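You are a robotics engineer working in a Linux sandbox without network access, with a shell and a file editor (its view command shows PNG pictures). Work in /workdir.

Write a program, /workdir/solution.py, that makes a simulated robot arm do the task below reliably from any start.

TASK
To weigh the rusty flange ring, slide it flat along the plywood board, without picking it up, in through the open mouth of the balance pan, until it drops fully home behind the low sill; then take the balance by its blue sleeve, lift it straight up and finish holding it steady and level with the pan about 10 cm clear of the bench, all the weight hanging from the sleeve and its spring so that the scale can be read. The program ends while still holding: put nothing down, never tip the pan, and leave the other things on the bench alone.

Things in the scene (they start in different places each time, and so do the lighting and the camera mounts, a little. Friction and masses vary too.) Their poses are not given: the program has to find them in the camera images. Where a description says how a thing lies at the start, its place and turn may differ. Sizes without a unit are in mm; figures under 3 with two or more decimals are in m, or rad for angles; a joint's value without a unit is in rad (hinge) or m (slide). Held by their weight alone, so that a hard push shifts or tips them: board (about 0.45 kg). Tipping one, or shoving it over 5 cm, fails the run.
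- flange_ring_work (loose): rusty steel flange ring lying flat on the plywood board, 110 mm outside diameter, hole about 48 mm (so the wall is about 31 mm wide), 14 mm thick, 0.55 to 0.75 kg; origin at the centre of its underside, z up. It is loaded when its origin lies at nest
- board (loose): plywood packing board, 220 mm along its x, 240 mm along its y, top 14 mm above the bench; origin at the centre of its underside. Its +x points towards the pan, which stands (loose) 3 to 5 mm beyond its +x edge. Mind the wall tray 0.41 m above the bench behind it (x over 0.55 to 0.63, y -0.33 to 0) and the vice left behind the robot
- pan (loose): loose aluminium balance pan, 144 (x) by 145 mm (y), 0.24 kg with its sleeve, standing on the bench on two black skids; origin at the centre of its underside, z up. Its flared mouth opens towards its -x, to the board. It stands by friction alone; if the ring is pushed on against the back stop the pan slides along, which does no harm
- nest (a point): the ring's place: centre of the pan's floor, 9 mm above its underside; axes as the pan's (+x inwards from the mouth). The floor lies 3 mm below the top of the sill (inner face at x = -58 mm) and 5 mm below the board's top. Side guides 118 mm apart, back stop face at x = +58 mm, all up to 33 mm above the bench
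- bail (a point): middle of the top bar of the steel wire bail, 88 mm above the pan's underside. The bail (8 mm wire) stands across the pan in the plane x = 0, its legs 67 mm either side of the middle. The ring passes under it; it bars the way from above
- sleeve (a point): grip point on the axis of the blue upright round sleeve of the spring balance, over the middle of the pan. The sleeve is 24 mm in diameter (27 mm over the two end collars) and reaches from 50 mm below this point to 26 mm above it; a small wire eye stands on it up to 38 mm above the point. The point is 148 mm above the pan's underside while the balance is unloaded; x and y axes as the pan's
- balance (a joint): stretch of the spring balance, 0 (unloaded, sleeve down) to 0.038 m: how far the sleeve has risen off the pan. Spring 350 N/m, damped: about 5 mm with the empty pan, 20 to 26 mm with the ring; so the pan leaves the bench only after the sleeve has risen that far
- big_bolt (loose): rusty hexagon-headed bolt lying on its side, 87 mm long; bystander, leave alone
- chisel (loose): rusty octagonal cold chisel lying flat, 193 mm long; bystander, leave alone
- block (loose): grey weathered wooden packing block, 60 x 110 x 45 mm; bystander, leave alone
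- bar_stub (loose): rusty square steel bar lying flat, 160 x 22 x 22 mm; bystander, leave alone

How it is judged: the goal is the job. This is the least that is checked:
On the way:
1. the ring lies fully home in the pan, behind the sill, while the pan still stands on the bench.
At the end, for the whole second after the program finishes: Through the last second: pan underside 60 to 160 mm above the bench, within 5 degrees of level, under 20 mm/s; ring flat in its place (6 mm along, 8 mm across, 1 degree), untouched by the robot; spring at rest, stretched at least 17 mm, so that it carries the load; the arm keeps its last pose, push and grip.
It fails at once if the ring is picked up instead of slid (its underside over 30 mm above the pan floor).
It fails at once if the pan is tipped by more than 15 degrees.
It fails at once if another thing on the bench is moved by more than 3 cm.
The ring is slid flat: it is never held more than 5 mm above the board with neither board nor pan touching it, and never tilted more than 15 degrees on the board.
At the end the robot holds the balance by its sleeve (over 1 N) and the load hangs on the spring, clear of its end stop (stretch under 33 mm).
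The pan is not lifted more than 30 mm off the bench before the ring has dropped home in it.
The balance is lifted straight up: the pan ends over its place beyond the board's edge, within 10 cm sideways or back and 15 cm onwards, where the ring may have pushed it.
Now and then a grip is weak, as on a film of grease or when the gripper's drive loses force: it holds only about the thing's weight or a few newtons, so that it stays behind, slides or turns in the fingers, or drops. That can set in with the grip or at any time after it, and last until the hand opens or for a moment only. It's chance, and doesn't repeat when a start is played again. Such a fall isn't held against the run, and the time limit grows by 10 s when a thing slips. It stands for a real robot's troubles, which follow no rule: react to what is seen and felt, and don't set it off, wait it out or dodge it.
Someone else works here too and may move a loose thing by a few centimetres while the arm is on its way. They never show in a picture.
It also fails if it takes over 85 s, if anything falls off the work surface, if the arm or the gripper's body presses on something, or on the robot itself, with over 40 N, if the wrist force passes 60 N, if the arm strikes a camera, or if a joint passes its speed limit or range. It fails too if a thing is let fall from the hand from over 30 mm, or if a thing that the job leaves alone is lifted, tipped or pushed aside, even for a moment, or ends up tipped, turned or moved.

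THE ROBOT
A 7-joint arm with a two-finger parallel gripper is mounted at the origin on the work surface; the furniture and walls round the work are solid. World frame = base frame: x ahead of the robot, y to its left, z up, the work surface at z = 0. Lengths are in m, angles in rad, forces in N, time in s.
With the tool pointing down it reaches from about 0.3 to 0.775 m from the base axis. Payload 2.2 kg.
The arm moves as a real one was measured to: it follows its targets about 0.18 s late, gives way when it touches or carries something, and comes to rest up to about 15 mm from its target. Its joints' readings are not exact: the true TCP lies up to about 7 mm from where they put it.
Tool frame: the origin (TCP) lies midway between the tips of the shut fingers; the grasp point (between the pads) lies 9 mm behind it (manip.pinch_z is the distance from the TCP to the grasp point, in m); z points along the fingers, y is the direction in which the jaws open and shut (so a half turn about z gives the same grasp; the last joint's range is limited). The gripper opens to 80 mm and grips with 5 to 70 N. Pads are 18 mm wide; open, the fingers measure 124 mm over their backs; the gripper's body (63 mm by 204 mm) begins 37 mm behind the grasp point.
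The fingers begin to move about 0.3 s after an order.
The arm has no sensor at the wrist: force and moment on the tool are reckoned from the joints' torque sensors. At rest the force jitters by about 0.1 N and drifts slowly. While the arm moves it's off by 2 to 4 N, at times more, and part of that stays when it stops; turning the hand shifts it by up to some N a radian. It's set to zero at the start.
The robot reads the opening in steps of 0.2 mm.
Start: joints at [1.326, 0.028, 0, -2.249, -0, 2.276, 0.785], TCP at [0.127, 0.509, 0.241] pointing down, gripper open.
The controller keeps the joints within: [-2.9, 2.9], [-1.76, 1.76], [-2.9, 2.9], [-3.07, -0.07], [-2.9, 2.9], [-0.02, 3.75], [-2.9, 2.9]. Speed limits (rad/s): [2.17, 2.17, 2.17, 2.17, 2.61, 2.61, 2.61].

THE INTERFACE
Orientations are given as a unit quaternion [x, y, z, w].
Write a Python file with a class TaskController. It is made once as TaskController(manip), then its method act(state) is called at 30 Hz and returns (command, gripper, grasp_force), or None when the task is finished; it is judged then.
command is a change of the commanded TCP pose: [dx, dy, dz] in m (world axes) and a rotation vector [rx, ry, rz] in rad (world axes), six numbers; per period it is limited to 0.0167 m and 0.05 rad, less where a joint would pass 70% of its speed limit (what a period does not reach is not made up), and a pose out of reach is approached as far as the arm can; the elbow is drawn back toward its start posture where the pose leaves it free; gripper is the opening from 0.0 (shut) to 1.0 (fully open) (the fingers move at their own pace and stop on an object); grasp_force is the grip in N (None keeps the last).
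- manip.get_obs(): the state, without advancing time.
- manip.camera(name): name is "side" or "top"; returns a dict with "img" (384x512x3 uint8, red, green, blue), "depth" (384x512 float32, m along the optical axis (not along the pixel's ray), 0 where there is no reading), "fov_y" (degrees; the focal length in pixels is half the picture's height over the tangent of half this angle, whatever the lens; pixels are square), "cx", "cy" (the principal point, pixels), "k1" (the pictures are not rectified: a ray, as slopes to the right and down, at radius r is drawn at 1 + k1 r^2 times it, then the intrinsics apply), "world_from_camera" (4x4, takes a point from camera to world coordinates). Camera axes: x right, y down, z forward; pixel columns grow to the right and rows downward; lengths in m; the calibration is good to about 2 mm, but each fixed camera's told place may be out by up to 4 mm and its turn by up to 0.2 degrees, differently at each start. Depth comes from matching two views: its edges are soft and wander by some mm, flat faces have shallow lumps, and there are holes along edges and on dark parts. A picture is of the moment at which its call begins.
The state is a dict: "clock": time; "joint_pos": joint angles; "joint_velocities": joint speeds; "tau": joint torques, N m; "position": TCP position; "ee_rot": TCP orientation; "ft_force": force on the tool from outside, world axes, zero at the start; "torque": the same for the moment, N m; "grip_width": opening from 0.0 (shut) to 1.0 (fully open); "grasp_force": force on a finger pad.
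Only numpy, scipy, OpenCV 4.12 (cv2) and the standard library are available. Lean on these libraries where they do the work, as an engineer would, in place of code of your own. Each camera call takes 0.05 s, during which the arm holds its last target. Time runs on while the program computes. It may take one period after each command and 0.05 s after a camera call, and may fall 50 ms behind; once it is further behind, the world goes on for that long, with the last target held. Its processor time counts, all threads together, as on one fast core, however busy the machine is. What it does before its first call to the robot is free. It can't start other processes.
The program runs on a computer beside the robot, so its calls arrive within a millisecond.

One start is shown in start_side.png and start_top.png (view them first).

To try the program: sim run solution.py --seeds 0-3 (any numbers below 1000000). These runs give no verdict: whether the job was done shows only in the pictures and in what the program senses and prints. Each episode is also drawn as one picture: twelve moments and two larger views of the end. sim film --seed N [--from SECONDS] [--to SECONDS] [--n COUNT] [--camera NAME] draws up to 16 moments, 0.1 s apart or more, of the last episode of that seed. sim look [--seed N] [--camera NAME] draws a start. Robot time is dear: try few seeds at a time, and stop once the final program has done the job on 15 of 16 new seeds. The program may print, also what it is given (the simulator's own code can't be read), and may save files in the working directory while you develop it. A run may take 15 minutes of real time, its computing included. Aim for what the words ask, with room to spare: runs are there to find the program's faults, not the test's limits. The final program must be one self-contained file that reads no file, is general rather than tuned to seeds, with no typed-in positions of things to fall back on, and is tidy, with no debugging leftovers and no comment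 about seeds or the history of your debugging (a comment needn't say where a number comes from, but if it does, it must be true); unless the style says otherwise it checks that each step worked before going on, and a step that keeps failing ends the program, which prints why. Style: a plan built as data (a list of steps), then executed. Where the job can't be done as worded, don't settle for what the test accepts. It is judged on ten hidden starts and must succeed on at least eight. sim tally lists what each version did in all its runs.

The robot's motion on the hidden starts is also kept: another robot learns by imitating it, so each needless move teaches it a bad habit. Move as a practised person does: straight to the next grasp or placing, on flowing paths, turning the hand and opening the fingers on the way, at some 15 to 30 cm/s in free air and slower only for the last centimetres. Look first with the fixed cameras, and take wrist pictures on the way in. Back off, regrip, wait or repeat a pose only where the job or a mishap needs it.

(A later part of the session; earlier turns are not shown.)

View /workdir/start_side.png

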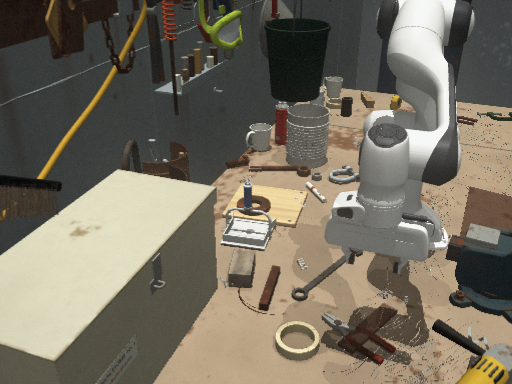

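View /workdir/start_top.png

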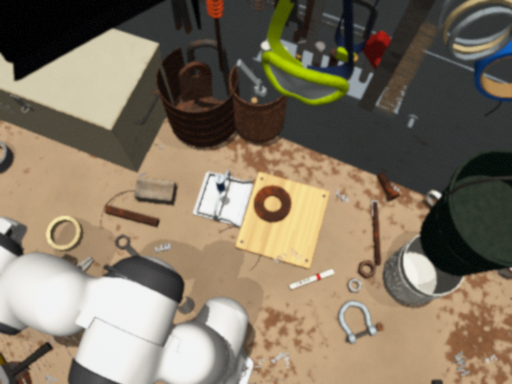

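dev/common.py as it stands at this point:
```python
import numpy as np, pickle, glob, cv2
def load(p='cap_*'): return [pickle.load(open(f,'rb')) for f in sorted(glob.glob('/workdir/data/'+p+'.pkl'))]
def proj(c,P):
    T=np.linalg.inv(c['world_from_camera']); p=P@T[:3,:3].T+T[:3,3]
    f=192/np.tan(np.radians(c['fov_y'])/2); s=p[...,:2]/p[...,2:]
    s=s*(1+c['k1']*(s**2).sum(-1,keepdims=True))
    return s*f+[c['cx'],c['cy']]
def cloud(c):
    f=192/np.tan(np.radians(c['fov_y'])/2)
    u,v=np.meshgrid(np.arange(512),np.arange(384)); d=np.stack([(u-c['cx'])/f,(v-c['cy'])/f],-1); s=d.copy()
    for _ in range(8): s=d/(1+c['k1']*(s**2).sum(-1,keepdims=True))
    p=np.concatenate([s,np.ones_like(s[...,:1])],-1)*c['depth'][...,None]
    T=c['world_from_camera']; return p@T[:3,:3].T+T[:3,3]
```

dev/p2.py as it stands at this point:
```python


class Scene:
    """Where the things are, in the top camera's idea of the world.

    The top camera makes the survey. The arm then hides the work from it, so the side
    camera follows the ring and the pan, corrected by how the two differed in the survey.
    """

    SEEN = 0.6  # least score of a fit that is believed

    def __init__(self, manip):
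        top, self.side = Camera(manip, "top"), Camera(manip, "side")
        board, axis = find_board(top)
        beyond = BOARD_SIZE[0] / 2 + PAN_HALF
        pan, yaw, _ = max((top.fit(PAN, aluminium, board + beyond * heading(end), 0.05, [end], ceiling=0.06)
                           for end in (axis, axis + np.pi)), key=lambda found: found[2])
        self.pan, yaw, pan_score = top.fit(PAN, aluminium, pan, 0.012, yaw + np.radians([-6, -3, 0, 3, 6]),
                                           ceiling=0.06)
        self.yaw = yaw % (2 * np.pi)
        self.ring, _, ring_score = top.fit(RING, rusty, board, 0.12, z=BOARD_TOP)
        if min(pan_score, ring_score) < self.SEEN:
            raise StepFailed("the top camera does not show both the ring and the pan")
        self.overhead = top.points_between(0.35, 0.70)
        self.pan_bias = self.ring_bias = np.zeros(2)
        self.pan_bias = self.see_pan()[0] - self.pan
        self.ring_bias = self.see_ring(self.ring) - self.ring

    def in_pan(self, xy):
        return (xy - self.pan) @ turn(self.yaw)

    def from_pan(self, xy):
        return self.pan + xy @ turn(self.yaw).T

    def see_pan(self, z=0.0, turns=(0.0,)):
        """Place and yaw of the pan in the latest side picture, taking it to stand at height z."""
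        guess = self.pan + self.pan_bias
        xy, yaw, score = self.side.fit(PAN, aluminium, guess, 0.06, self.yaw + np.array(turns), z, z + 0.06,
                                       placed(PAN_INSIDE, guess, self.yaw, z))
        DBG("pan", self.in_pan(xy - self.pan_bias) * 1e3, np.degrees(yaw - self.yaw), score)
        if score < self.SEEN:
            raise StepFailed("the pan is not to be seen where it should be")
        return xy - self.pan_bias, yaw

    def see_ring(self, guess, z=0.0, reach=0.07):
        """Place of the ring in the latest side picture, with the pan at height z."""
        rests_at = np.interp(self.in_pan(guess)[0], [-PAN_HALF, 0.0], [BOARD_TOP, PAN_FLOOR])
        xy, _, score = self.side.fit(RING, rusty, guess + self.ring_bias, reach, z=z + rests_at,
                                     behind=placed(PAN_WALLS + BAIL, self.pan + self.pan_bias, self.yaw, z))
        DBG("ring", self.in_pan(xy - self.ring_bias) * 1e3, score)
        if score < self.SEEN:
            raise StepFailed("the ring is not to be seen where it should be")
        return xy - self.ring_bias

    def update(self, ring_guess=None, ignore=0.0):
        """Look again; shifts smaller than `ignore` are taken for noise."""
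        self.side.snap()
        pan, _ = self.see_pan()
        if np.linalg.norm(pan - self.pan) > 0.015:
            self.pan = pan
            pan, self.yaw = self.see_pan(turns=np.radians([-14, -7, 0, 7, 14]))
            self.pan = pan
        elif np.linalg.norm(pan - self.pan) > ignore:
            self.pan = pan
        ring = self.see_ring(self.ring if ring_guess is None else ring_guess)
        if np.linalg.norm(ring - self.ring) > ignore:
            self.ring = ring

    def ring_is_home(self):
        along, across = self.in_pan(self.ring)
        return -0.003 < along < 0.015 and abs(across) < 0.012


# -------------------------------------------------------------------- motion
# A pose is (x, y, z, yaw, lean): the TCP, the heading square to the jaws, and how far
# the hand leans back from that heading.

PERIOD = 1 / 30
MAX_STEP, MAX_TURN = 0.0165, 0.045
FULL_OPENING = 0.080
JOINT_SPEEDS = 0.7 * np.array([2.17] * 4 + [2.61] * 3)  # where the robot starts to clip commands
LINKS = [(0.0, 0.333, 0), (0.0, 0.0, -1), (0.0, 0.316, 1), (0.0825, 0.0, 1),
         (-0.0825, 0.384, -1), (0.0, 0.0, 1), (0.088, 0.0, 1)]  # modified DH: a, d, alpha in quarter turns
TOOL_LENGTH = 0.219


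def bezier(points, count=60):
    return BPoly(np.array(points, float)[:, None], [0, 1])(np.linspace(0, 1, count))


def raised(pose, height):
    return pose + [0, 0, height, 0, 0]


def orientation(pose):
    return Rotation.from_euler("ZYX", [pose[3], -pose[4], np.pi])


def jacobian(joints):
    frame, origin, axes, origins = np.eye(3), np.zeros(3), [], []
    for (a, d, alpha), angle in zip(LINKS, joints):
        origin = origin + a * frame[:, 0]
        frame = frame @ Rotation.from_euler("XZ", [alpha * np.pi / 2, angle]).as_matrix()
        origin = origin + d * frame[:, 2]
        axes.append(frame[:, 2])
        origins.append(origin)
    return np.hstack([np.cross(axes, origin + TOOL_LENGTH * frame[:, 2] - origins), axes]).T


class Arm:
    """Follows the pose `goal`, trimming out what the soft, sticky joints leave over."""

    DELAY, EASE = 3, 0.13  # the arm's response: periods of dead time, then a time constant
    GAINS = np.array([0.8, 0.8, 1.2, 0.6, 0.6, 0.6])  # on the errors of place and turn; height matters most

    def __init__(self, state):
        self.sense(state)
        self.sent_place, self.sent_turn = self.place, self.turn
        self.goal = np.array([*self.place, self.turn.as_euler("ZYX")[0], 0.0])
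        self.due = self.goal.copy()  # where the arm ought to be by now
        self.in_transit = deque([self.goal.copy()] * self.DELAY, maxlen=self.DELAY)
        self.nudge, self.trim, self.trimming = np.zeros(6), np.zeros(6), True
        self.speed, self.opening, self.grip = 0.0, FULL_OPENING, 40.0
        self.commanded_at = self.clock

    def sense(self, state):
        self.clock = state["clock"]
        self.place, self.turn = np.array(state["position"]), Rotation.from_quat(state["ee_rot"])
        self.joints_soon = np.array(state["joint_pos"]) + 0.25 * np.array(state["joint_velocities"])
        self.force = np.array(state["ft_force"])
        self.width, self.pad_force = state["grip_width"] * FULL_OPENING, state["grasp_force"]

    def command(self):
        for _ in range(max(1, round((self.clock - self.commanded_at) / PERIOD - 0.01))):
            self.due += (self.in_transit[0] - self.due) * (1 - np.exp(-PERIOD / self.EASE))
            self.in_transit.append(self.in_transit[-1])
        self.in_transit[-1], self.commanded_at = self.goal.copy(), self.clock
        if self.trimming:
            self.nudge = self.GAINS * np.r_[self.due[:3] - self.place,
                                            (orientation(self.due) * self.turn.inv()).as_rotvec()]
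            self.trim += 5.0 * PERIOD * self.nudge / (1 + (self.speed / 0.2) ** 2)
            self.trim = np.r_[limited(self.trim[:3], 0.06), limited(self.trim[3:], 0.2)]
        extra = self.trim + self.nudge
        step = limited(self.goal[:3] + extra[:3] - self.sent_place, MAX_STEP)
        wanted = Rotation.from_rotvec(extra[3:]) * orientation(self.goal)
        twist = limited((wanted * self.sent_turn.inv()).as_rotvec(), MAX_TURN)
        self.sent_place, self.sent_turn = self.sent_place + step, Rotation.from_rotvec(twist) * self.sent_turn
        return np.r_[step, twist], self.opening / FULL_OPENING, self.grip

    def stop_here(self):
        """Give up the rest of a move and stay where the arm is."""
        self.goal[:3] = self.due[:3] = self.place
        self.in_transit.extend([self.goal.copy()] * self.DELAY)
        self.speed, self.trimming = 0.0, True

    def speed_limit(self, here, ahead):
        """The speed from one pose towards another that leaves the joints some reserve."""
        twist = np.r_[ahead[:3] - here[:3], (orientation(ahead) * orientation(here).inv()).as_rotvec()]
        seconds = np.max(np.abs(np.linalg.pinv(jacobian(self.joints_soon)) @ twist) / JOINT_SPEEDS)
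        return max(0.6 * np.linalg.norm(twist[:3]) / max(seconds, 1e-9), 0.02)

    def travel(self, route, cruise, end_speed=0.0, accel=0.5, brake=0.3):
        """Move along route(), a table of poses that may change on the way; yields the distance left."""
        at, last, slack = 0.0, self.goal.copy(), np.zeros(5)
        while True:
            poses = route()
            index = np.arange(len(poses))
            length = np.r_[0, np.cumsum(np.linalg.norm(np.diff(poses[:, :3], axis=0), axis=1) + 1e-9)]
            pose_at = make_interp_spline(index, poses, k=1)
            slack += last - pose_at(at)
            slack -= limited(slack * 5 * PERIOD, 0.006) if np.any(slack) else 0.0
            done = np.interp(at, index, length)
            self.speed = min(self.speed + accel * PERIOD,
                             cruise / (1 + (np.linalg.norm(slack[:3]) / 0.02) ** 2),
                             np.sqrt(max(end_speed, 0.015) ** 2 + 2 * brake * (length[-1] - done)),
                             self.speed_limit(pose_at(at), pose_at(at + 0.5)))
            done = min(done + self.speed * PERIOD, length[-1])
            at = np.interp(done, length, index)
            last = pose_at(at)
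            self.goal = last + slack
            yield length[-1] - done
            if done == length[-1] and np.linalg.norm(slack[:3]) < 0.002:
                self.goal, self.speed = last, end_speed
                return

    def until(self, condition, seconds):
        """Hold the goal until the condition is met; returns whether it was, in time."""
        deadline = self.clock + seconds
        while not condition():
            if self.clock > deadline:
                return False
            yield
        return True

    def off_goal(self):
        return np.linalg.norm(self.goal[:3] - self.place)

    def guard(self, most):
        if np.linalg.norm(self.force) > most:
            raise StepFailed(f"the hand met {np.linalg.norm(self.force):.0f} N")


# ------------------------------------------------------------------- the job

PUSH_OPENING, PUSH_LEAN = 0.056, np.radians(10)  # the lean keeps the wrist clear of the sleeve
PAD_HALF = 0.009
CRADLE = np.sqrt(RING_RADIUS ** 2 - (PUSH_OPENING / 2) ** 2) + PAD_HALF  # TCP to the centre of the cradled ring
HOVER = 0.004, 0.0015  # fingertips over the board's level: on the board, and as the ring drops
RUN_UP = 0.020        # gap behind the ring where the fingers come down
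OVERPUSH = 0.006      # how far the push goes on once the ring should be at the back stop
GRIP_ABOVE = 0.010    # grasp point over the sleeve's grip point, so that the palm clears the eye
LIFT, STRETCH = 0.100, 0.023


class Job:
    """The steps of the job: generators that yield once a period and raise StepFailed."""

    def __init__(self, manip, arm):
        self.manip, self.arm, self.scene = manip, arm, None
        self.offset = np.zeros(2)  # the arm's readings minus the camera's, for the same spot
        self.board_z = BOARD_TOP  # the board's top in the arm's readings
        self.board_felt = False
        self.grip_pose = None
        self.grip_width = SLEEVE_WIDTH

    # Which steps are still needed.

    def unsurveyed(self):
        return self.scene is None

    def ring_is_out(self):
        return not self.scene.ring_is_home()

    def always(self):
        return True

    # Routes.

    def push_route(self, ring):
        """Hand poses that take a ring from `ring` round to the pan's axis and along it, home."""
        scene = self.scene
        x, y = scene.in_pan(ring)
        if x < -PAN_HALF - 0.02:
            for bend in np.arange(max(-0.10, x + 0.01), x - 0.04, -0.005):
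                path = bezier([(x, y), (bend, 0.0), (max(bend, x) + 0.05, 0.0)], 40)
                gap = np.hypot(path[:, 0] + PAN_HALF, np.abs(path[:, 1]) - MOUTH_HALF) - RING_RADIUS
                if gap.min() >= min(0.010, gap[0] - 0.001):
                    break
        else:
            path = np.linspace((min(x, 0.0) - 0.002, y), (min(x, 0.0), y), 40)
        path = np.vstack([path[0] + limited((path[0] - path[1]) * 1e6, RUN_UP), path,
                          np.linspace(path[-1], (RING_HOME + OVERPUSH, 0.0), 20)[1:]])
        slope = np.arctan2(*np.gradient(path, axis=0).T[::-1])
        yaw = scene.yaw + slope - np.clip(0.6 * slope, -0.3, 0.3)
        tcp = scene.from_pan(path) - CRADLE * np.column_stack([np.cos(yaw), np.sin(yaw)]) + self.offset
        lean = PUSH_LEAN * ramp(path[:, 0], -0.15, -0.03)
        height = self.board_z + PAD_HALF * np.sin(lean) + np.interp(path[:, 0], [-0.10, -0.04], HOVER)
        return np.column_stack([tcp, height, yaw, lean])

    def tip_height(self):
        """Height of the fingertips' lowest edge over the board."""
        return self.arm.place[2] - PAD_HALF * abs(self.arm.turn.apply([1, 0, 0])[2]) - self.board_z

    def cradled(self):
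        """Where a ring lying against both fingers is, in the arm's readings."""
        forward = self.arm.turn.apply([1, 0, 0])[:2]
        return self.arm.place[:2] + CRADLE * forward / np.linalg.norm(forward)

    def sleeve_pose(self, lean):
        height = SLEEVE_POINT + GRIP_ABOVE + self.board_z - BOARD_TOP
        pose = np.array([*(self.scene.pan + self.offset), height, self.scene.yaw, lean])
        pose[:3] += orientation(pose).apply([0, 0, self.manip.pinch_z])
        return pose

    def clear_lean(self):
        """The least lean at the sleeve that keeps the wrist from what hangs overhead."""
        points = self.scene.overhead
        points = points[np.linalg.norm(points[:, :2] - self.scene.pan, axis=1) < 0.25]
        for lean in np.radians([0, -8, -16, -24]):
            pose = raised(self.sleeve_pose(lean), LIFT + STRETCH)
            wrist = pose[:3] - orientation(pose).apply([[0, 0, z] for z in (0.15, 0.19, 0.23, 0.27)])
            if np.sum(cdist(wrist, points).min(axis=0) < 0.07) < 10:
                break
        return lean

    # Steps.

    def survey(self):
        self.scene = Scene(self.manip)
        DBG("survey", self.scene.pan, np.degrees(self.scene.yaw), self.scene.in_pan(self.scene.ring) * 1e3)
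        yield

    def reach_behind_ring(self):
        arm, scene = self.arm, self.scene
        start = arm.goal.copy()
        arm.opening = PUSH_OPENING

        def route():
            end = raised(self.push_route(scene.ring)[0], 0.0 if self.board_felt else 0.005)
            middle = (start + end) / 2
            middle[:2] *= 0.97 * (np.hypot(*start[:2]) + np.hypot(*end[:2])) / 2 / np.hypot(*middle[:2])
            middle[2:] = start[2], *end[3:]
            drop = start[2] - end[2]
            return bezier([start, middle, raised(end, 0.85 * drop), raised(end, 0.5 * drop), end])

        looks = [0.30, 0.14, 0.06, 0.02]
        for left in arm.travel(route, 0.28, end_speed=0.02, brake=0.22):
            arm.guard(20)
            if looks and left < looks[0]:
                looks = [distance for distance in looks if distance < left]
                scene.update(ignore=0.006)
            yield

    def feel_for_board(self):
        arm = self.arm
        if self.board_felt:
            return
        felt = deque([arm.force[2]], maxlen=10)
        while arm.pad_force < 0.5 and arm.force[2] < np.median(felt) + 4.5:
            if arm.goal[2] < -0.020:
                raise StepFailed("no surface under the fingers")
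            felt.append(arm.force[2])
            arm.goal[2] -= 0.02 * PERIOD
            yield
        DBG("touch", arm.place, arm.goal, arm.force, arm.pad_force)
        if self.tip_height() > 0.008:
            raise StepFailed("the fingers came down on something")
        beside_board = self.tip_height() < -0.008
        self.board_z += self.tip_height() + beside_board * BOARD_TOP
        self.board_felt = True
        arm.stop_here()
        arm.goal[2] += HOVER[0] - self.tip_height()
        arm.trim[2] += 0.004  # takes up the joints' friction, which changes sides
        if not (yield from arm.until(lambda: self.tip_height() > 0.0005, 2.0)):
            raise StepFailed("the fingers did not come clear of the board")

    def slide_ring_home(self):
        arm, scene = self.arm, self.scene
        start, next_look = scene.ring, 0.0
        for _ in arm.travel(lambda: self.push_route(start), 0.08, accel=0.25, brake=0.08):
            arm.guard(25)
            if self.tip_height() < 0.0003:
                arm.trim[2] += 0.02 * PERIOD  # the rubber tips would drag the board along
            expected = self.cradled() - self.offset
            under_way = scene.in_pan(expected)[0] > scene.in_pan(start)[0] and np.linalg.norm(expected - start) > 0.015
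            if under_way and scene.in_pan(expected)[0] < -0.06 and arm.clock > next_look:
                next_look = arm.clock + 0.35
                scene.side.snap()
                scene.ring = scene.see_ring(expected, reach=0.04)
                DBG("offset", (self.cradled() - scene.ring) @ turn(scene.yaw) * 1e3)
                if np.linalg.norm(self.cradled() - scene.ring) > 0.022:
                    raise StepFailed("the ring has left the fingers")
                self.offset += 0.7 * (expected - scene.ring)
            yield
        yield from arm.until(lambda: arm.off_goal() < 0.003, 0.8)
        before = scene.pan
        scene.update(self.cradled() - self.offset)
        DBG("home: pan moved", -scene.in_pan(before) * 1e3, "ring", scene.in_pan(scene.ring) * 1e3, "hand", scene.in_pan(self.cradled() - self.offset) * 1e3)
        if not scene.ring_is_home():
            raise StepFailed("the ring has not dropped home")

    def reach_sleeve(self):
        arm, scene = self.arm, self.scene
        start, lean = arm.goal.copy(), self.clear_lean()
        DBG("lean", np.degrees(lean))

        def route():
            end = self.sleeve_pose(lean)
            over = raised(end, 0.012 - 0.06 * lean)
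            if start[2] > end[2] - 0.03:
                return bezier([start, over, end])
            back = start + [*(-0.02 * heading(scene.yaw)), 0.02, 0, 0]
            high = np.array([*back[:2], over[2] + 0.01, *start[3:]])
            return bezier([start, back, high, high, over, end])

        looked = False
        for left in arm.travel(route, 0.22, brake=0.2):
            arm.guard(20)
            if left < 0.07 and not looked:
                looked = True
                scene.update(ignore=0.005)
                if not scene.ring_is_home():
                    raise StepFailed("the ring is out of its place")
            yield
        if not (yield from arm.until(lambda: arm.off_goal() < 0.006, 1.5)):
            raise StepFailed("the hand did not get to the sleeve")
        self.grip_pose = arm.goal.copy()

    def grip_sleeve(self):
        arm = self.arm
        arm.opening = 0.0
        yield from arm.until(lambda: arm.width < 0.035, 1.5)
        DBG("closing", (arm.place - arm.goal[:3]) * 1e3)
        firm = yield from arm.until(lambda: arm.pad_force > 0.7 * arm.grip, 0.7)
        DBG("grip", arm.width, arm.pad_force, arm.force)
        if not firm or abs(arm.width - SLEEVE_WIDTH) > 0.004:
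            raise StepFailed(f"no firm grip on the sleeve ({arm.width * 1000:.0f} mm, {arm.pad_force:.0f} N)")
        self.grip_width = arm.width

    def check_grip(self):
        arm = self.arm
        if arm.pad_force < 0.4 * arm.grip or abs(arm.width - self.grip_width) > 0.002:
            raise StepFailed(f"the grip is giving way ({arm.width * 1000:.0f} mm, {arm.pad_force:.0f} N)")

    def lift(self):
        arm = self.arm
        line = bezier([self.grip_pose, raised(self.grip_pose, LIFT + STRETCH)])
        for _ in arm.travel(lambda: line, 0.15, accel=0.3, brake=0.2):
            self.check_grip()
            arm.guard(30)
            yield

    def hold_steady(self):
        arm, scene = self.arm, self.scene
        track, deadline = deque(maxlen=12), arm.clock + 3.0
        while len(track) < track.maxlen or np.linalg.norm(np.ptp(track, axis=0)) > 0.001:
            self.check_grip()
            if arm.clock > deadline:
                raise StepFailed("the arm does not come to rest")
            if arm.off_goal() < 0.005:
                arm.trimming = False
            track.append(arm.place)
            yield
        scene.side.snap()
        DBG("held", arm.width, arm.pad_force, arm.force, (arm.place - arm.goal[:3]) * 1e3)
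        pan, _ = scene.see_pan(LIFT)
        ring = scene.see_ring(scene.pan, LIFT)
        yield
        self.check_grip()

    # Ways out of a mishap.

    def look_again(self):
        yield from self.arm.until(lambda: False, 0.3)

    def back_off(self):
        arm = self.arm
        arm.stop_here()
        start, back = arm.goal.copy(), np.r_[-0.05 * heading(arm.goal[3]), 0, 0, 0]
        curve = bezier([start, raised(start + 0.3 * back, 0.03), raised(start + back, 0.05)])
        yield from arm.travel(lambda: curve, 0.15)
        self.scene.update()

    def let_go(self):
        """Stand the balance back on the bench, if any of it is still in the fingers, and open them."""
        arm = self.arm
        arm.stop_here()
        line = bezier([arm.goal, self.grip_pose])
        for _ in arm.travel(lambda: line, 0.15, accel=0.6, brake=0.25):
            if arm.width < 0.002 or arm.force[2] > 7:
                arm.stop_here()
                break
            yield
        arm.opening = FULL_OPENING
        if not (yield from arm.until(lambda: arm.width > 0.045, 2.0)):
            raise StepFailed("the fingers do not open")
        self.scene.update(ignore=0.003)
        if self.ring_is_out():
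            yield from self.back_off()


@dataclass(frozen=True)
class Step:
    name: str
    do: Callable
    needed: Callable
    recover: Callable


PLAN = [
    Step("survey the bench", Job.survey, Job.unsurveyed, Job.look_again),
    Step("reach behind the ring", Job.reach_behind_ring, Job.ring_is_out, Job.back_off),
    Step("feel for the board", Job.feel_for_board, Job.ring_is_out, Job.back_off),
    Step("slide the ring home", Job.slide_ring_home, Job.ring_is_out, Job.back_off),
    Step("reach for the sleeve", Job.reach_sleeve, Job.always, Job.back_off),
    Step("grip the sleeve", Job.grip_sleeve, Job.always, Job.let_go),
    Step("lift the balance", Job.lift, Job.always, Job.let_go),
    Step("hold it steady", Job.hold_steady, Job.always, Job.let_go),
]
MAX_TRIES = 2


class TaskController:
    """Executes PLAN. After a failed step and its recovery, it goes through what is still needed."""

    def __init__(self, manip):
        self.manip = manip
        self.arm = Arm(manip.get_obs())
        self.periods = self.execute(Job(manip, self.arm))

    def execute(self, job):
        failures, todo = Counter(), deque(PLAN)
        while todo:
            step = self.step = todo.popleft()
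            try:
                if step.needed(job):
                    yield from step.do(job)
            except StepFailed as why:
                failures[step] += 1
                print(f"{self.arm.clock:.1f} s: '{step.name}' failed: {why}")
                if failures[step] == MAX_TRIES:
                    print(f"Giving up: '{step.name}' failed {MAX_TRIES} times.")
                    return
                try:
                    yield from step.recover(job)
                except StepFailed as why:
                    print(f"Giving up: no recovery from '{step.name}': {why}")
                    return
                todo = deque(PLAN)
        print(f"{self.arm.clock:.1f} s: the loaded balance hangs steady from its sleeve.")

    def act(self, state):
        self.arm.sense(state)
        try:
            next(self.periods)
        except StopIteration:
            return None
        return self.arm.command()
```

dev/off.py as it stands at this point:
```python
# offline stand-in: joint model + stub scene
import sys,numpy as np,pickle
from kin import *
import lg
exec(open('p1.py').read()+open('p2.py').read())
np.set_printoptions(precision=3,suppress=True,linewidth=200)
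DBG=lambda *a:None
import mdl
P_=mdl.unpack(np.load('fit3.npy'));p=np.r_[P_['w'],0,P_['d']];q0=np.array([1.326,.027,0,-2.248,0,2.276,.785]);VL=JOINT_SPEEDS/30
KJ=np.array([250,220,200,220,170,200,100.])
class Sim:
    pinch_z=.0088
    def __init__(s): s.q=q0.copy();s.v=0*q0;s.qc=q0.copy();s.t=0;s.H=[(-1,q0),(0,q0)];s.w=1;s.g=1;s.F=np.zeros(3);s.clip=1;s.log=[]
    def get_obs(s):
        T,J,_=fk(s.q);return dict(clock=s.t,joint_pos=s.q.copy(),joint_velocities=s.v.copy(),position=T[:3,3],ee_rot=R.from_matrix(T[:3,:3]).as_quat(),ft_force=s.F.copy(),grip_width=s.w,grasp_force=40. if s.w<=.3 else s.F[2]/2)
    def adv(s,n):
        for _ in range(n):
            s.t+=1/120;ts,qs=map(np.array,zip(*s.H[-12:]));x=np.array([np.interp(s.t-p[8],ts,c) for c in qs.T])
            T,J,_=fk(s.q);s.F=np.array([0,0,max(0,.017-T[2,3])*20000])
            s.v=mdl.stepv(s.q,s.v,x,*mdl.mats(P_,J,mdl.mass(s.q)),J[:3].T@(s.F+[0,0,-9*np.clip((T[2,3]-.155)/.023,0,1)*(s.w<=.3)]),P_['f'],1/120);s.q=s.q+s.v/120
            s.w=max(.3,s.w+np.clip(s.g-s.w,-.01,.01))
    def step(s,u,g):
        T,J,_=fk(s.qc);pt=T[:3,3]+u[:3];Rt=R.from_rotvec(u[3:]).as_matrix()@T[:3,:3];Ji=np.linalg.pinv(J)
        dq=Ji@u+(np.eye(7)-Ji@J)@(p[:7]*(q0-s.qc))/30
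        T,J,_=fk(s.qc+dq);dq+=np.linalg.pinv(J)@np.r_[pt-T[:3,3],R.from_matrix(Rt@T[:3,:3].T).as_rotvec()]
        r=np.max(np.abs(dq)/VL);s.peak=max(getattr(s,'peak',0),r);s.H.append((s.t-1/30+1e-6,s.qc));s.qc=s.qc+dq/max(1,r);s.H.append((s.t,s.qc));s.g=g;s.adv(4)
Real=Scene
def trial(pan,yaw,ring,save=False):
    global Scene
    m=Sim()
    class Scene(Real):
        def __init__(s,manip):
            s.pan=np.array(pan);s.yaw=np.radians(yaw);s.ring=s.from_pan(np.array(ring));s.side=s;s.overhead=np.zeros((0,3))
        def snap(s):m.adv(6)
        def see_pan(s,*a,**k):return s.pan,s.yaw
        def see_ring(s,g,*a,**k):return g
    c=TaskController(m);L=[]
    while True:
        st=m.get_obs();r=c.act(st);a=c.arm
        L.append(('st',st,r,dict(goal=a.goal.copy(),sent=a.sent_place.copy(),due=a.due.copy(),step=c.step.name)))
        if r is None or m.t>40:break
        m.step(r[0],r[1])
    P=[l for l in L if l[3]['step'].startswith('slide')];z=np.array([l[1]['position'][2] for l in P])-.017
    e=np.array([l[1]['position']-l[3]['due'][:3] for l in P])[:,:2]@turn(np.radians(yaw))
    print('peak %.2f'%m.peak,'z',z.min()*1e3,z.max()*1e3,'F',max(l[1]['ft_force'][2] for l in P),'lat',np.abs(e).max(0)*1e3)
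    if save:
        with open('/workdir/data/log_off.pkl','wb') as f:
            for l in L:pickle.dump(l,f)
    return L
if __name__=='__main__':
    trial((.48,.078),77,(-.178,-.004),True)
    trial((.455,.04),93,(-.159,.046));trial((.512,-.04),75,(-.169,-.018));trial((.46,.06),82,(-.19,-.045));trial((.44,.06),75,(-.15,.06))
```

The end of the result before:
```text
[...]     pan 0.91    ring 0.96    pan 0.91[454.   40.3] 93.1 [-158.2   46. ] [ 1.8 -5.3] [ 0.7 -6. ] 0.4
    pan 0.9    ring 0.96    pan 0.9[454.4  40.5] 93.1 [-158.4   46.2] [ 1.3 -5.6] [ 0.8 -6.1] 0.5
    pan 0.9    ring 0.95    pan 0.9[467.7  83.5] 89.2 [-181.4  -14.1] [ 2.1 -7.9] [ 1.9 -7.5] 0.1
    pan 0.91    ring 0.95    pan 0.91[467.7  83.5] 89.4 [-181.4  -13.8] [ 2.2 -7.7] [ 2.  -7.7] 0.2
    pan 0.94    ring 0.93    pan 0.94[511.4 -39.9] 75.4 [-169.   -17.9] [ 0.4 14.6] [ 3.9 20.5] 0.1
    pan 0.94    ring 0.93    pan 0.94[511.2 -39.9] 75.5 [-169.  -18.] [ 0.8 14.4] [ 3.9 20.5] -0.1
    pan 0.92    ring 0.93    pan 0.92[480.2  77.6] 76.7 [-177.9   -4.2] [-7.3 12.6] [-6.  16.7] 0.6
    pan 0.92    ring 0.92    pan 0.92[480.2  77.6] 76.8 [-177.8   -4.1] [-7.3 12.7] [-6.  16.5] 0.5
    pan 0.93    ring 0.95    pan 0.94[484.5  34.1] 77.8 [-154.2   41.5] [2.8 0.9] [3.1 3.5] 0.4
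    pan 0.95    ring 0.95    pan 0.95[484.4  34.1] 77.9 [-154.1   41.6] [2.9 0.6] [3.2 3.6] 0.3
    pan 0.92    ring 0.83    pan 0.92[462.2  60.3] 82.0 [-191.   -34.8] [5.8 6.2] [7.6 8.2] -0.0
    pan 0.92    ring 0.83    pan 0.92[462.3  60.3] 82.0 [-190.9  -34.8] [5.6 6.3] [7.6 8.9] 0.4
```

```bash
cd /workdir/dev; python3 - <<'E'
s=open('p2.py').read()
def rep(a,b):
    global s
    assert a in s,a
    s=s.replace(a,b)
rep('''    GAINS = np.array([0.8, 0.8, 1.2, 0.6, 0.6, 0.6])  # on the errors of place and turn; height matters most
''','')
rep('''            self.nudge = self.GAINS * np.r_[self.due[:3] - self.place,
                                            (orientation(self.due) * self.turn.inv()).as_rotvec()]
            self.trim += 5.0 * PERIOD * self.nudge / (1 + (self.speed / 0.2) ** 2)
''','''            error = np.r_[self.due[:3] - self.place, (orientation(self.due) * self.turn.inv()).as_rotvec()]
            error *= 1 + np.array([0.6, 0.6, 1.2, 0.3, 0.3, 0.3]) * self.skimming
            self.nudge = 0.4 * error
            self.trim += 2.5 * PERIOD * error / (1 + (self.speed / 0.2) ** 2)
''')
rep('''        self.speed, self.opening''','''        self.skimming = False  # the fingers are just over the board: correct harder, above all in height
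        self.speed, self.opening''')
rep("self.speed, self.trimming = 0.0, True","self.speed, self.trimming, self.skimming = 0.0, True, False")
i=s.index("    def slide_ring_home");j=s.index("    def reach_sleeve")
s=s[:i]+'''    def push_along(self, route):
        """Push the ring along the route, steering by where the camera sees it and the pan."""
        arm, scene = self.arm, self.scene
        start, next_look = scene.ring, 0.0
        for left in arm.travel(route, 0.08, accel=0.25, brake=0.08):
            arm.guard(25)
            if self.tip_height() < 0.0003:
                arm.trim[2] += 0.02 * PERIOD  # the rubber tips would drag the board along
            expected = self.cradled() - self.offset
            under_way = (expected - start) @ heading(arm.goal[3]) > 0.015
            if under_way and left > 0.04 and arm.clock > next_look:
                next_look = arm.clock + 0.45
                scene.update(expected, ignore=0.004)
                DBG("offset", (self.cradled() - scene.ring) @ turn(scene.yaw) * 1e3)
                self.check_cradled()
                self.offset += 0.7 * (expected - scene.ring)
            yield
        yield from arm.until(lambda: arm.off_goal() < 0.003, 0.6)
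        scene.update(self.cradled() - self.offset)
        self.check_cradled()

    def check_cradled(self):
        if np.linalg.norm(self.cradled() - self.scene.ring) > 0.022:
            raise StepFailed("the ring has left the fingers")

    def slide_ring_home(self):
        """Home means that the ring is seen in its place and has nudged the pan by the back stop."""
        arm, scene = self.arm, self.scene
        ring, pan = scene.ring, scene.pan
        arm.skimming = True
        yield from self.push_along(lambda: self.push_route(ring))
        for _ in range(3):
            DBG("home: pan moved", -scene.in_pan(pan) * 1e3, "ring", scene.in_pan(scene.ring) * 1e3, "hand", scene.in_pan(self.cradled() - self.offset) * 1e3)
            if scene.ring_is_home() and scene.in_pan(pan)[0] < -0.003:
                beyond_home = scene.in_pan(self.cradled() - self.offset)[0] - RING_HOME
                self.offset += beyond_home * heading(scene.yaw)
                arm.skimming = False
                return
            further = np.clip(RING_HOME - scene.in_pan(scene.ring)[0], 0.0, 0.015) + 0.004
            line = bezier([arm.goal, arm.goal + [*(further * heading(scene.yaw)), 0, 0, 0]])
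            yield from self.push_along(lambda: line)
        raise StepFailed("the ring does not drop home")

'''+s[j:]
rep("OVERPUSH = 0.006","OVERPUSH = 0.007")
rep('''        arm.trim[2] += 0.004 ''','''        arm.skimming = True
        arm.trim[2] += 0.004 ''')
i=s.index("    def update(self");j=s.index("# -------------------------------------------------------------------- motion")
s=s[:i]+'''    def update(self, ring_guess=None, ignore=0.0):
        """Look again. Shifts of under `ignore` are taken for noise, unless the ring is known to be moving."""
        self.side.snap()
        pan, _ = self.see_pan()
        shift = np.linalg.norm(pan - self.pan)
        if shift > ignore:
            self.pan = pan
        if shift > 0.015:
            self.pan, self.yaw = self.see_pan(turns=np.radians([-12, -6, 0, 6, 12]), reach=0.016)
        ring = self.see_ring(self.ring if ring_guess is None else ring_guess)
        if ring_guess is not None or np.linalg.norm(ring - self.ring) > ignore:
            self.ring = ring

    def ring_is_home(self):
        along, across = self.in_pan(self.ring)
        return -0.004 < along < 0.015 and abs(across) < 0.012


'''+s[j:]
rep("turns=(0.0,)):","turns=(0.0,), reach=0.06):");rep("aluminium, guess, 0.06, self.yaw","aluminium, guess, reach, self.yaw")
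rep("scene.update(ignore=0.005)","scene.update()")
rep("scene.update(ignore=0.003)","scene.update()")
open('p2.py','w').write(s)
s=open('off.py').read().replace("def see_pan(s,*a,**k):return s.pan,s.yaw","def see_pan(s,*a,**k):return s.pan+heading(s.yaw)*max(0,s.in_pan(fk(m.q)[0][:2,3])[0]+CRADLE-.003)*(fk(m.q)[0][2,3]<.03),s.yaw")
open('off.py','w').write(s)
E
OMP_NUM_THREADS=1 python3 off.py; python3 lg.py off
```

View /workdir/pics/plot.png

```text
12.7 s: the loaded balance hangs steady from its sleeve.
peak 0.84 z 0.15380884965611463 6.191360116492947 F 0 lat [4.469 4.291]
12.8 s: the loaded balance hangs steady from its sleeve.
peak 0.90 z 0.08944932394787386 7.284222186304687 F 0.5865538904761824 lat [4.679 3.022]
13.2 s: the loaded balance hangs steady from its sleeve.
peak 0.69 z 0.19799551374695412 4.23181644440486 F 0 lat [3.237 5.054]
13.5 s: the loaded balance hangs steady from its sleeve.
peak 0.73 z -0.07782314820793668 5.164469596365503 F 1.083565030139122 lat [3.737 4.794]
13.2 s: the loaded balance hangs steady from its sleeve.
peak 1.30 z -0.07813007769165436 8.470781977614598 F 2.194225185458143 lat [5.487 2.304]
```

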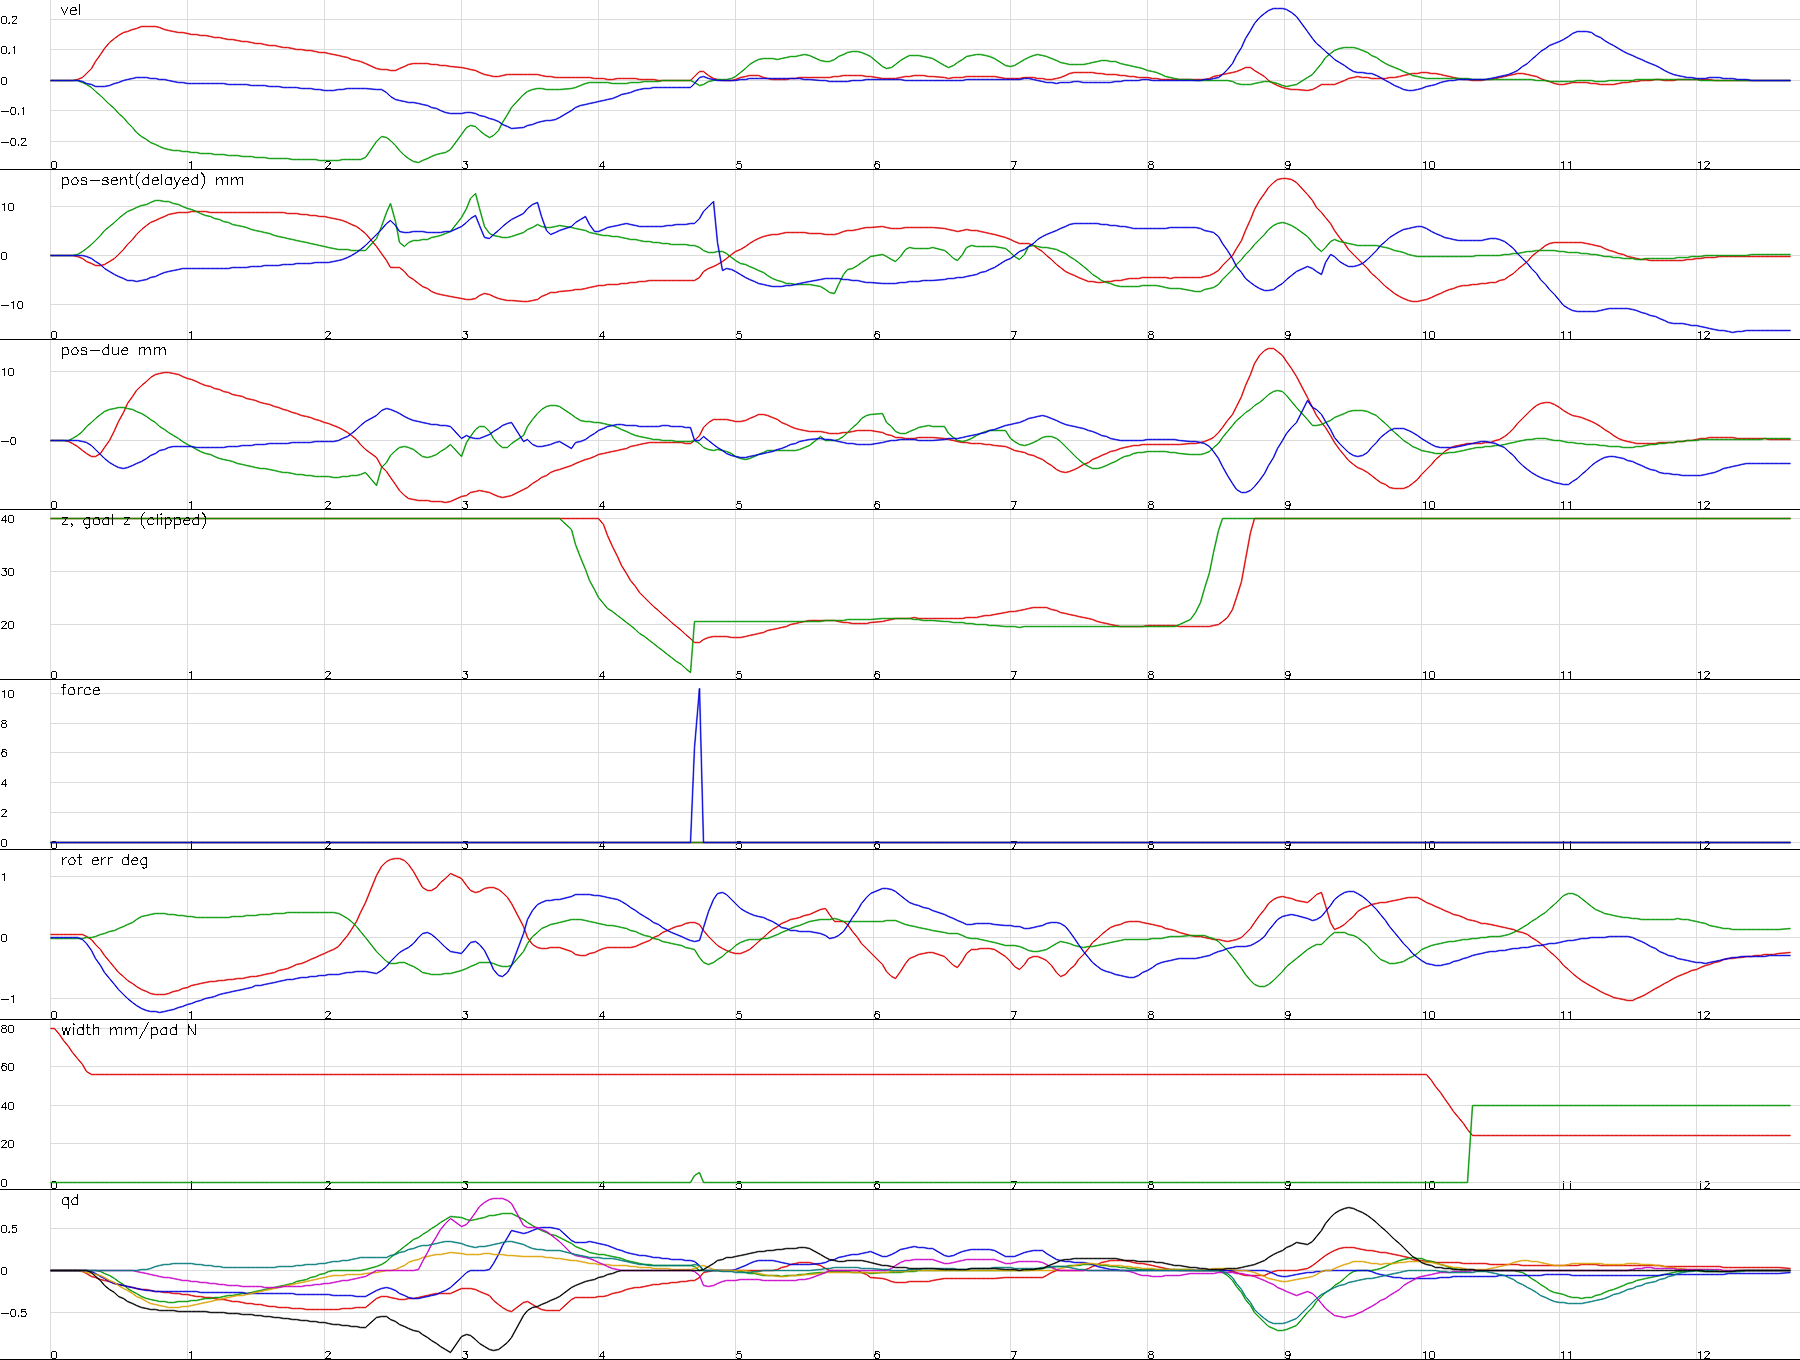

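```bash
cd /workdir/dev; sed -i 's/HOVER = 0.004, 0.0015/HOVER = 0.0035, 0.0015/' p2.py; cat > mc.py <<'E'
import sys,io,contextlib
exec(open('off.py').read().split("def trial")[0])
from common import load,cloud
from scipy.spatial import cKDTree
from multiprocessing import Pool
D=load();PC=np.concatenate([cloud(d[n])[d[n]['depth']>0] for d in D[:2] for n in('top',)]+[cloud(D[0]['side'])[D[0]['side']['depth']>0]])
OV=cloud(D[0]['top'])[D[0]['top']['depth']>0];OV=OV[(OV[:,2]>.35)&(OV[:,2]<.7)]
PC=PC[(PC[:,2]>.1)&(PC[:,2]<.8)&((PC[:,0]>.56)|((PC[:,0]>.45)&(PC[:,2]>.21))|((PC[:,1]<-.35)&(PC[:,0]>.2)))];PC=PC[cKDTree(PC).query_ball_point(PC,.008,return_length=True)>8];K=cKDTree(PC)
BODY=np.array([[x,y,z] for x in(-.032,0,.032) for y in np.linspace(-.102,.102,21) for z in(-.046,-.08,-.11)])
FING=np.array([[x,y*k,z] for x in(-.009,.009) for k in(-1,1) for y,z in((.028,0),(.04,0),(.028,-.02),(.028,-.04),(.05,-.04))])
def one(seed):
    global Scene
    g=np.random.default_rng(seed);yaw=np.radians(g.uniform(73,95));b=np.array([g.uniform(.425,.485),g.uniform(-.23,-.09)])
    pan=b+turn(yaw)@[.187,g.uniform(-.015,.015)];ring=b+turn(yaw)@[g.uniform(-.01,.035),g.uniform(-.045,.045)]
    a=g.uniform(0,6.3);r2=ring+(seed%2)*.035*heading(a);r2=b+turn(yaw)@np.clip((r2-b)@turn(yaw),[-.05,-.07],[.05,.07]);tm=g.uniform(1,3.3);m=Sim()
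    class Scene(Real):
        def __init__(s,manip):s.pan=pan;s.yaw=yaw;s.ring=ring;s.side=s;s.overhead=OV
        def snap(s):m.adv(6)
        def see_pan(s,*a,**k):return s.pan+heading(s.yaw)*max(0,s.in_pan(fk(m.q)[0][:2,3])[0]+CRADLE-.003)*(fk(m.q)[0][2,3]<.03),s.yaw
        def see_ring(s,g,*a,**k):return (r2 if m.t>tm else ring) if c.step.name.startswith('reach beh') else g
    c=TaskController(m);o=dict(sl=9,env=9,wr=9,ring=9,sl2=9,sl3=9);pk={};zs=[];lean=0
    with contextlib.redirect_stdout(io.StringIO()) as f:
      while True:
        st=m.get_obs();r=c.act(st)
        if r is None or m.t>40:break
        m.peak=0;m.step(r[0],r[1]);n=c.step.name[:9];pk[n]=max(pk.get(n,0),m.peak)
        Rr=R.from_quat(st['ee_rot']);B=st['position']+Rr.apply(BODY);F=st['position']+Rr.apply(FING);W=st['position']+Rr.apply([[0,0,-z] for z in(.115,.15,.2,.235,.265)])
        o['env']=min(o['env'],K.query(B)[0].min());o['wr']=min(o['wr'],K.query(W)[0].min()-.045)
        pp=pan+heading(yaw)*.007*(m.t>7.5)
        cyl=lambda X,c,r,h:np.hypot(np.maximum(np.linalg.norm(X[:,:2]-c,axis=1)-r,0),np.maximum(X[:,2]-h,0)).min()
        ds=min(cyl(B,pp,.0135,.177),cyl(B,pp,.006,.189),cyl(W[:1],pp,.0135+.044,.18))
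        if n=='reach beh':o['sl']=min(o['sl'],ds,cyl(F,pp,.0135,.189))
        if n=='slide the':o['sl2']=min(o['sl2'],ds);zs.append(st['position'][2]-.017)
        if n=='reach for':o['sl3']=min(o['sl3'],ds,cyl(F,pp,.0135,.177));lean=c.arm.goal[4]
        if n in('reach beh','feel for '):o['ring']=min(o['ring'],cyl(F,r2 if m.t>tm else ring,.055,.031))
    return '%2d pan %s ring %s T%.1f'%(seed,pan.round(2),((r2-pan)@turn(yaw)*1e3).round(),m.t)+' pk %.2f %s'%(max(pk.values()),max(pk,key=pk.get))+' '+' '.join('%s %2.0f'%(k,v*1e3) for k,v in o.items())+' zmax %.1f lean %.0f'%(max(zs+[0])*1e3,np.degrees(lean))+('' if f.getvalue().count('\n')==1 else f.getvalue())
for l in Pool(4).map(one,range(40)):print(l)
E
OMP_NUM_THREADS=1 python3 mc.py
```

```text
 0 pan [ 0.47 -0.04] ring [-160.   52.] T13.2 pk 0.84 feel for  sl 63 env 59 wr 21 ring 13 sl2 19 sl3 10 zmax 7.0 lean -8
 1 pan [ 0.49 -0.02] ring [-212.  -40.] T14.1 pk 0.63 reach for sl 20 env 10 wr 16 ring 13 sl2 19 sl3  7 zmax 4.0 lean -8
 2 pan [0.49 0.07] ring [-170.   33.] T12.7 pk 0.89 feel for  sl 70 env 23 wr 61 ring 14 sl2 20 sl3  8 zmax 6.4 lean 0
 3 pan [0.49 0.06] ring [-198.   26.] T13.5 pk 0.89 feel for  sl 57 env 33 wr 61 ring 14 sl2 20 sl3  8 zmax 6.7 lean 0
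 4 pan [0.46 0.09] ring [-170.    1.] T12.8 pk 0.76 feel for  sl 24 env 38 wr 72 ring 15 sl2 19 sl3  9 zmax 3.9 lean 0
 5 pan [0.48 0.03] ring [-175.   25.] T13.2 pk 0.74 feel for  sl 23 env 44 wr 38 ring 13 sl2 19 sl3 12 zmax 4.5 lean 0
 6 pan [0.47 0.01] ring [-153.   16.] T12.5 pk 0.80 feel for  sl 34 env 58 wr 28 ring 14 sl2 19 sl3 11 zmax 4.4 lean 0
 7 pan [0.5  0.06] ring [-180.    7.] T13.4 pk 0.71 feel for  sl 70 env 12 wr 61 ring 16 sl2 18 sl3  9 zmax 4.5 lean 0
 8 pan [0.51 0.  ] ring [-158.  -18.] T12.8 pk 0.68 feel for  sl 20 env 15 wr 30 ring 14 sl2 19 sl3  5 zmax 4.0 lean -8
 9 pan [0.43 0.04] ring [-192.    7.] T13.3 pk 0.72 feel for  sl 25 env 82 wr 78 ring  8 sl2 19 sl3 11 zmax 3.4 lean 0
10 pan [0.43 0.07] ring [-174.  -22.] T12.8 pk 0.73 feel for  sl 21 env 55 wr 59 ring 14 sl2 19 sl3 10 zmax 3.9 lean 0
11 pan [0.51 0.03] ring [-168.   26.] T12.9 pk 0.82 feel for  sl 86 env 10 wr 26 ring 14 sl2 19 sl3  8 zmax 6.7 lean 0
12 pan [ 0.53 -0.02] ring [-181.  -15.] T13.3 pk 0.69 reach for sl 36 env  1 wr 34 ring 15 sl2 19 sl3  4 zmax 3.8 lean -16
13 pan [0.48 0.07] ring [-216.   74.] T14.1 pk 0.85 feel for  sl 55 env 24 wr 72 ring 13 sl2 19 sl3 11 zmax 6.7 lean 0
14 pan [0.43 0.06] ring [-168.   -6.] T12.7 pk 0.77 feel for  sl 20 env 71 wr 76 ring 15 sl2 19 sl3 10 zmax 4.0 lean 0
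15 pan [0.49 0.  ] ring [-206.  -13.] T13.8 pk 0.65 feel for  sl 17 env 29 wr 34 ring 14 sl2 19 sl3  7 zmax 3.8 lean -8
16 pan [ 0.47 -0.03] ring [-169.  -38.] T13.3 pk 0.65 feel for  sl 17 env 24 wr 22 ring 12 sl2 19 sl3  9 zmax 3.8 lean -8
17 pan [0.43 0.04] ring [-171.   25.] T13.2 pk 0.82 feel for  sl 21 env 70 wr 69 ring 13 sl2 19 sl3 12 zmax 4.3 lean 0
18 pan [ 0.51 -0.01] ring [-153.   18.] T12.8 pk 0.75 feel for  sl 53 env 16 wr 23 ring 13 sl2 19 sl3  7 zmax 5.4 lean -8
19 pan [ 0.52 -0.01] ring [-216.   21.] T13.9 pk 0.68 feel for  sl 66 env  4 wr 21 ring 14 sl2 19 sl3  7 zmax 4.7 lean -8
20 pan [ 0.49 -0.03] ring [-179.  -39.] T13.4 pk 0.70 reach for sl 17 env 32 wr 33 ring 13 sl2 19 sl3  4 zmax 3.9 lean -16
21 pan [0.47 0.06] ring [-153.   82.] T14.8 pk 1.08 feel for  sl 68 env 35 wr 62 ring 13 sl2 19 sl3 10 zmax 8.4 lean 0
22 pan [ 0.46 -0.03] ring [-176.   39.] T13.4 pk 0.82 feel for  sl 58 env 59 wr 25 ring 13 sl2 19 sl3  8 zmax 6.3 lean -8
23 pan [ 0.48 -0.03] ring [-137.   34.] T13.1 pk 0.80 feel for  sl 51 env 46 wr 22 ring 13 sl2 19 sl3 10 zmax 7.9 lean -8
24 pan [0.48 0.03] ring [-172.    6.] T12.9 pk 0.79 feel for  sl 46 env 44 wr 40 ring 15 sl2 19 sl3  8 zmax 5.4 lean 0
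25 pan [ 0.47 -0.02] ring [-190.  -58.] T14.2 pk 0.66 reach for sl 26 env 33 wr 27 ring 14 sl2 18 sl3  6 zmax 4.2 lean -8
26 pan [ 0.45 -0.03] ring [-160.   -2.] T13.0 pk 0.73 feel for  sl 15 env 69 wr 31 ring 15 sl2 19 sl3  8 zmax 3.8 lean -8
27 pan [ 0.45 -0.03] ring [-152.   -3.] T13.0 pk 0.69 feel for  sl 29 env 75 wr 17 ring 16 sl2 19 sl3 12 zmax 3.8 lean 0
28 pan [0.49 0.06] ring [-195.   -1.] T13.3 pk 0.69 feel for  sl 27 env 20 wr 48 ring 15 sl2 19 sl3 10 zmax 3.7 lean 0
29 pan [0.51 0.02] ring [-178.   -4.] T13.3 pk 0.73 feel for  sl 39 env 10 wr 16 ring 15 sl2 19 sl3  8 zmax 5.9 lean 0
30 pan [ 0.49 -0.03] ring [-162.   30.] T13.0 pk 0.80 feel for  sl 61 env 32 wr 36 ring 13 sl2 19 sl3  5 zmax 6.0 lean -16
31 pan [0.42 0.05] ring [-157.  -69.] T14.3 pk 0.62 feel for  sl 22 env 30 wr 31 ring 13 sl2 19 sl3 10 zmax 4.1 lean 0
32 pan [0.51 0.  ] ring [-166.   48.] T13.0 pk 0.88 feel for  sl 81 env 13 wr 32 ring 13 sl2 19 sl3  7 zmax 7.1 lean -8
33 pan [0.49 0.08] ring [-205.  -12.] T13.3 pk 0.73 feel for  sl 42 env 10 wr 62 ring 15 sl2 19 sl3  8 zmax 5.7 lean 0
34 pan [ 0.53 -0.02] ring [-175.   21.] T13.0 pk 0.76 feel for  sl 69 env  1 wr 39 ring 14 sl2 20 sl3  5 zmax 6.3 lean -16
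35 pan [0.47 0.09] ring [-188.  -24.] T13.4 pk 0.77 feel for  sl 25 env 25 wr 47 ring 15 sl2 19 sl3  8 zmax 5.9 lean 0
36 pan [0.49 0.08] ring [-166.    4.] T12.5 pk 0.82 feel for  sl 63 env 16 wr 72 ring 15 sl2 19 sl3  8 zmax 6.9 lean 0
37 pan [ 0.46 -0.03] ring [-185.  -45.] T13.9 pk 0.64 reach for sl 17 env  8 wr 16 ring 12 sl2 19 sl3 10 zmax 4.0 lean -8
38 pan [0.46 0.06] ring [-155.  -45.] T13.0 pk 0.70 feel for  sl 17 env 45 wr 49 ring 12 sl2 18 sl3  8 zmax 4.9 lean 0
39 pan [ 0.48 -0.03] ring [-140.   15.] T12.8 pk 0.75 feel for  sl 47 env 41 wr 19 ring 13 sl2 19 sl3  7 zmax 3.5 lean -8
```

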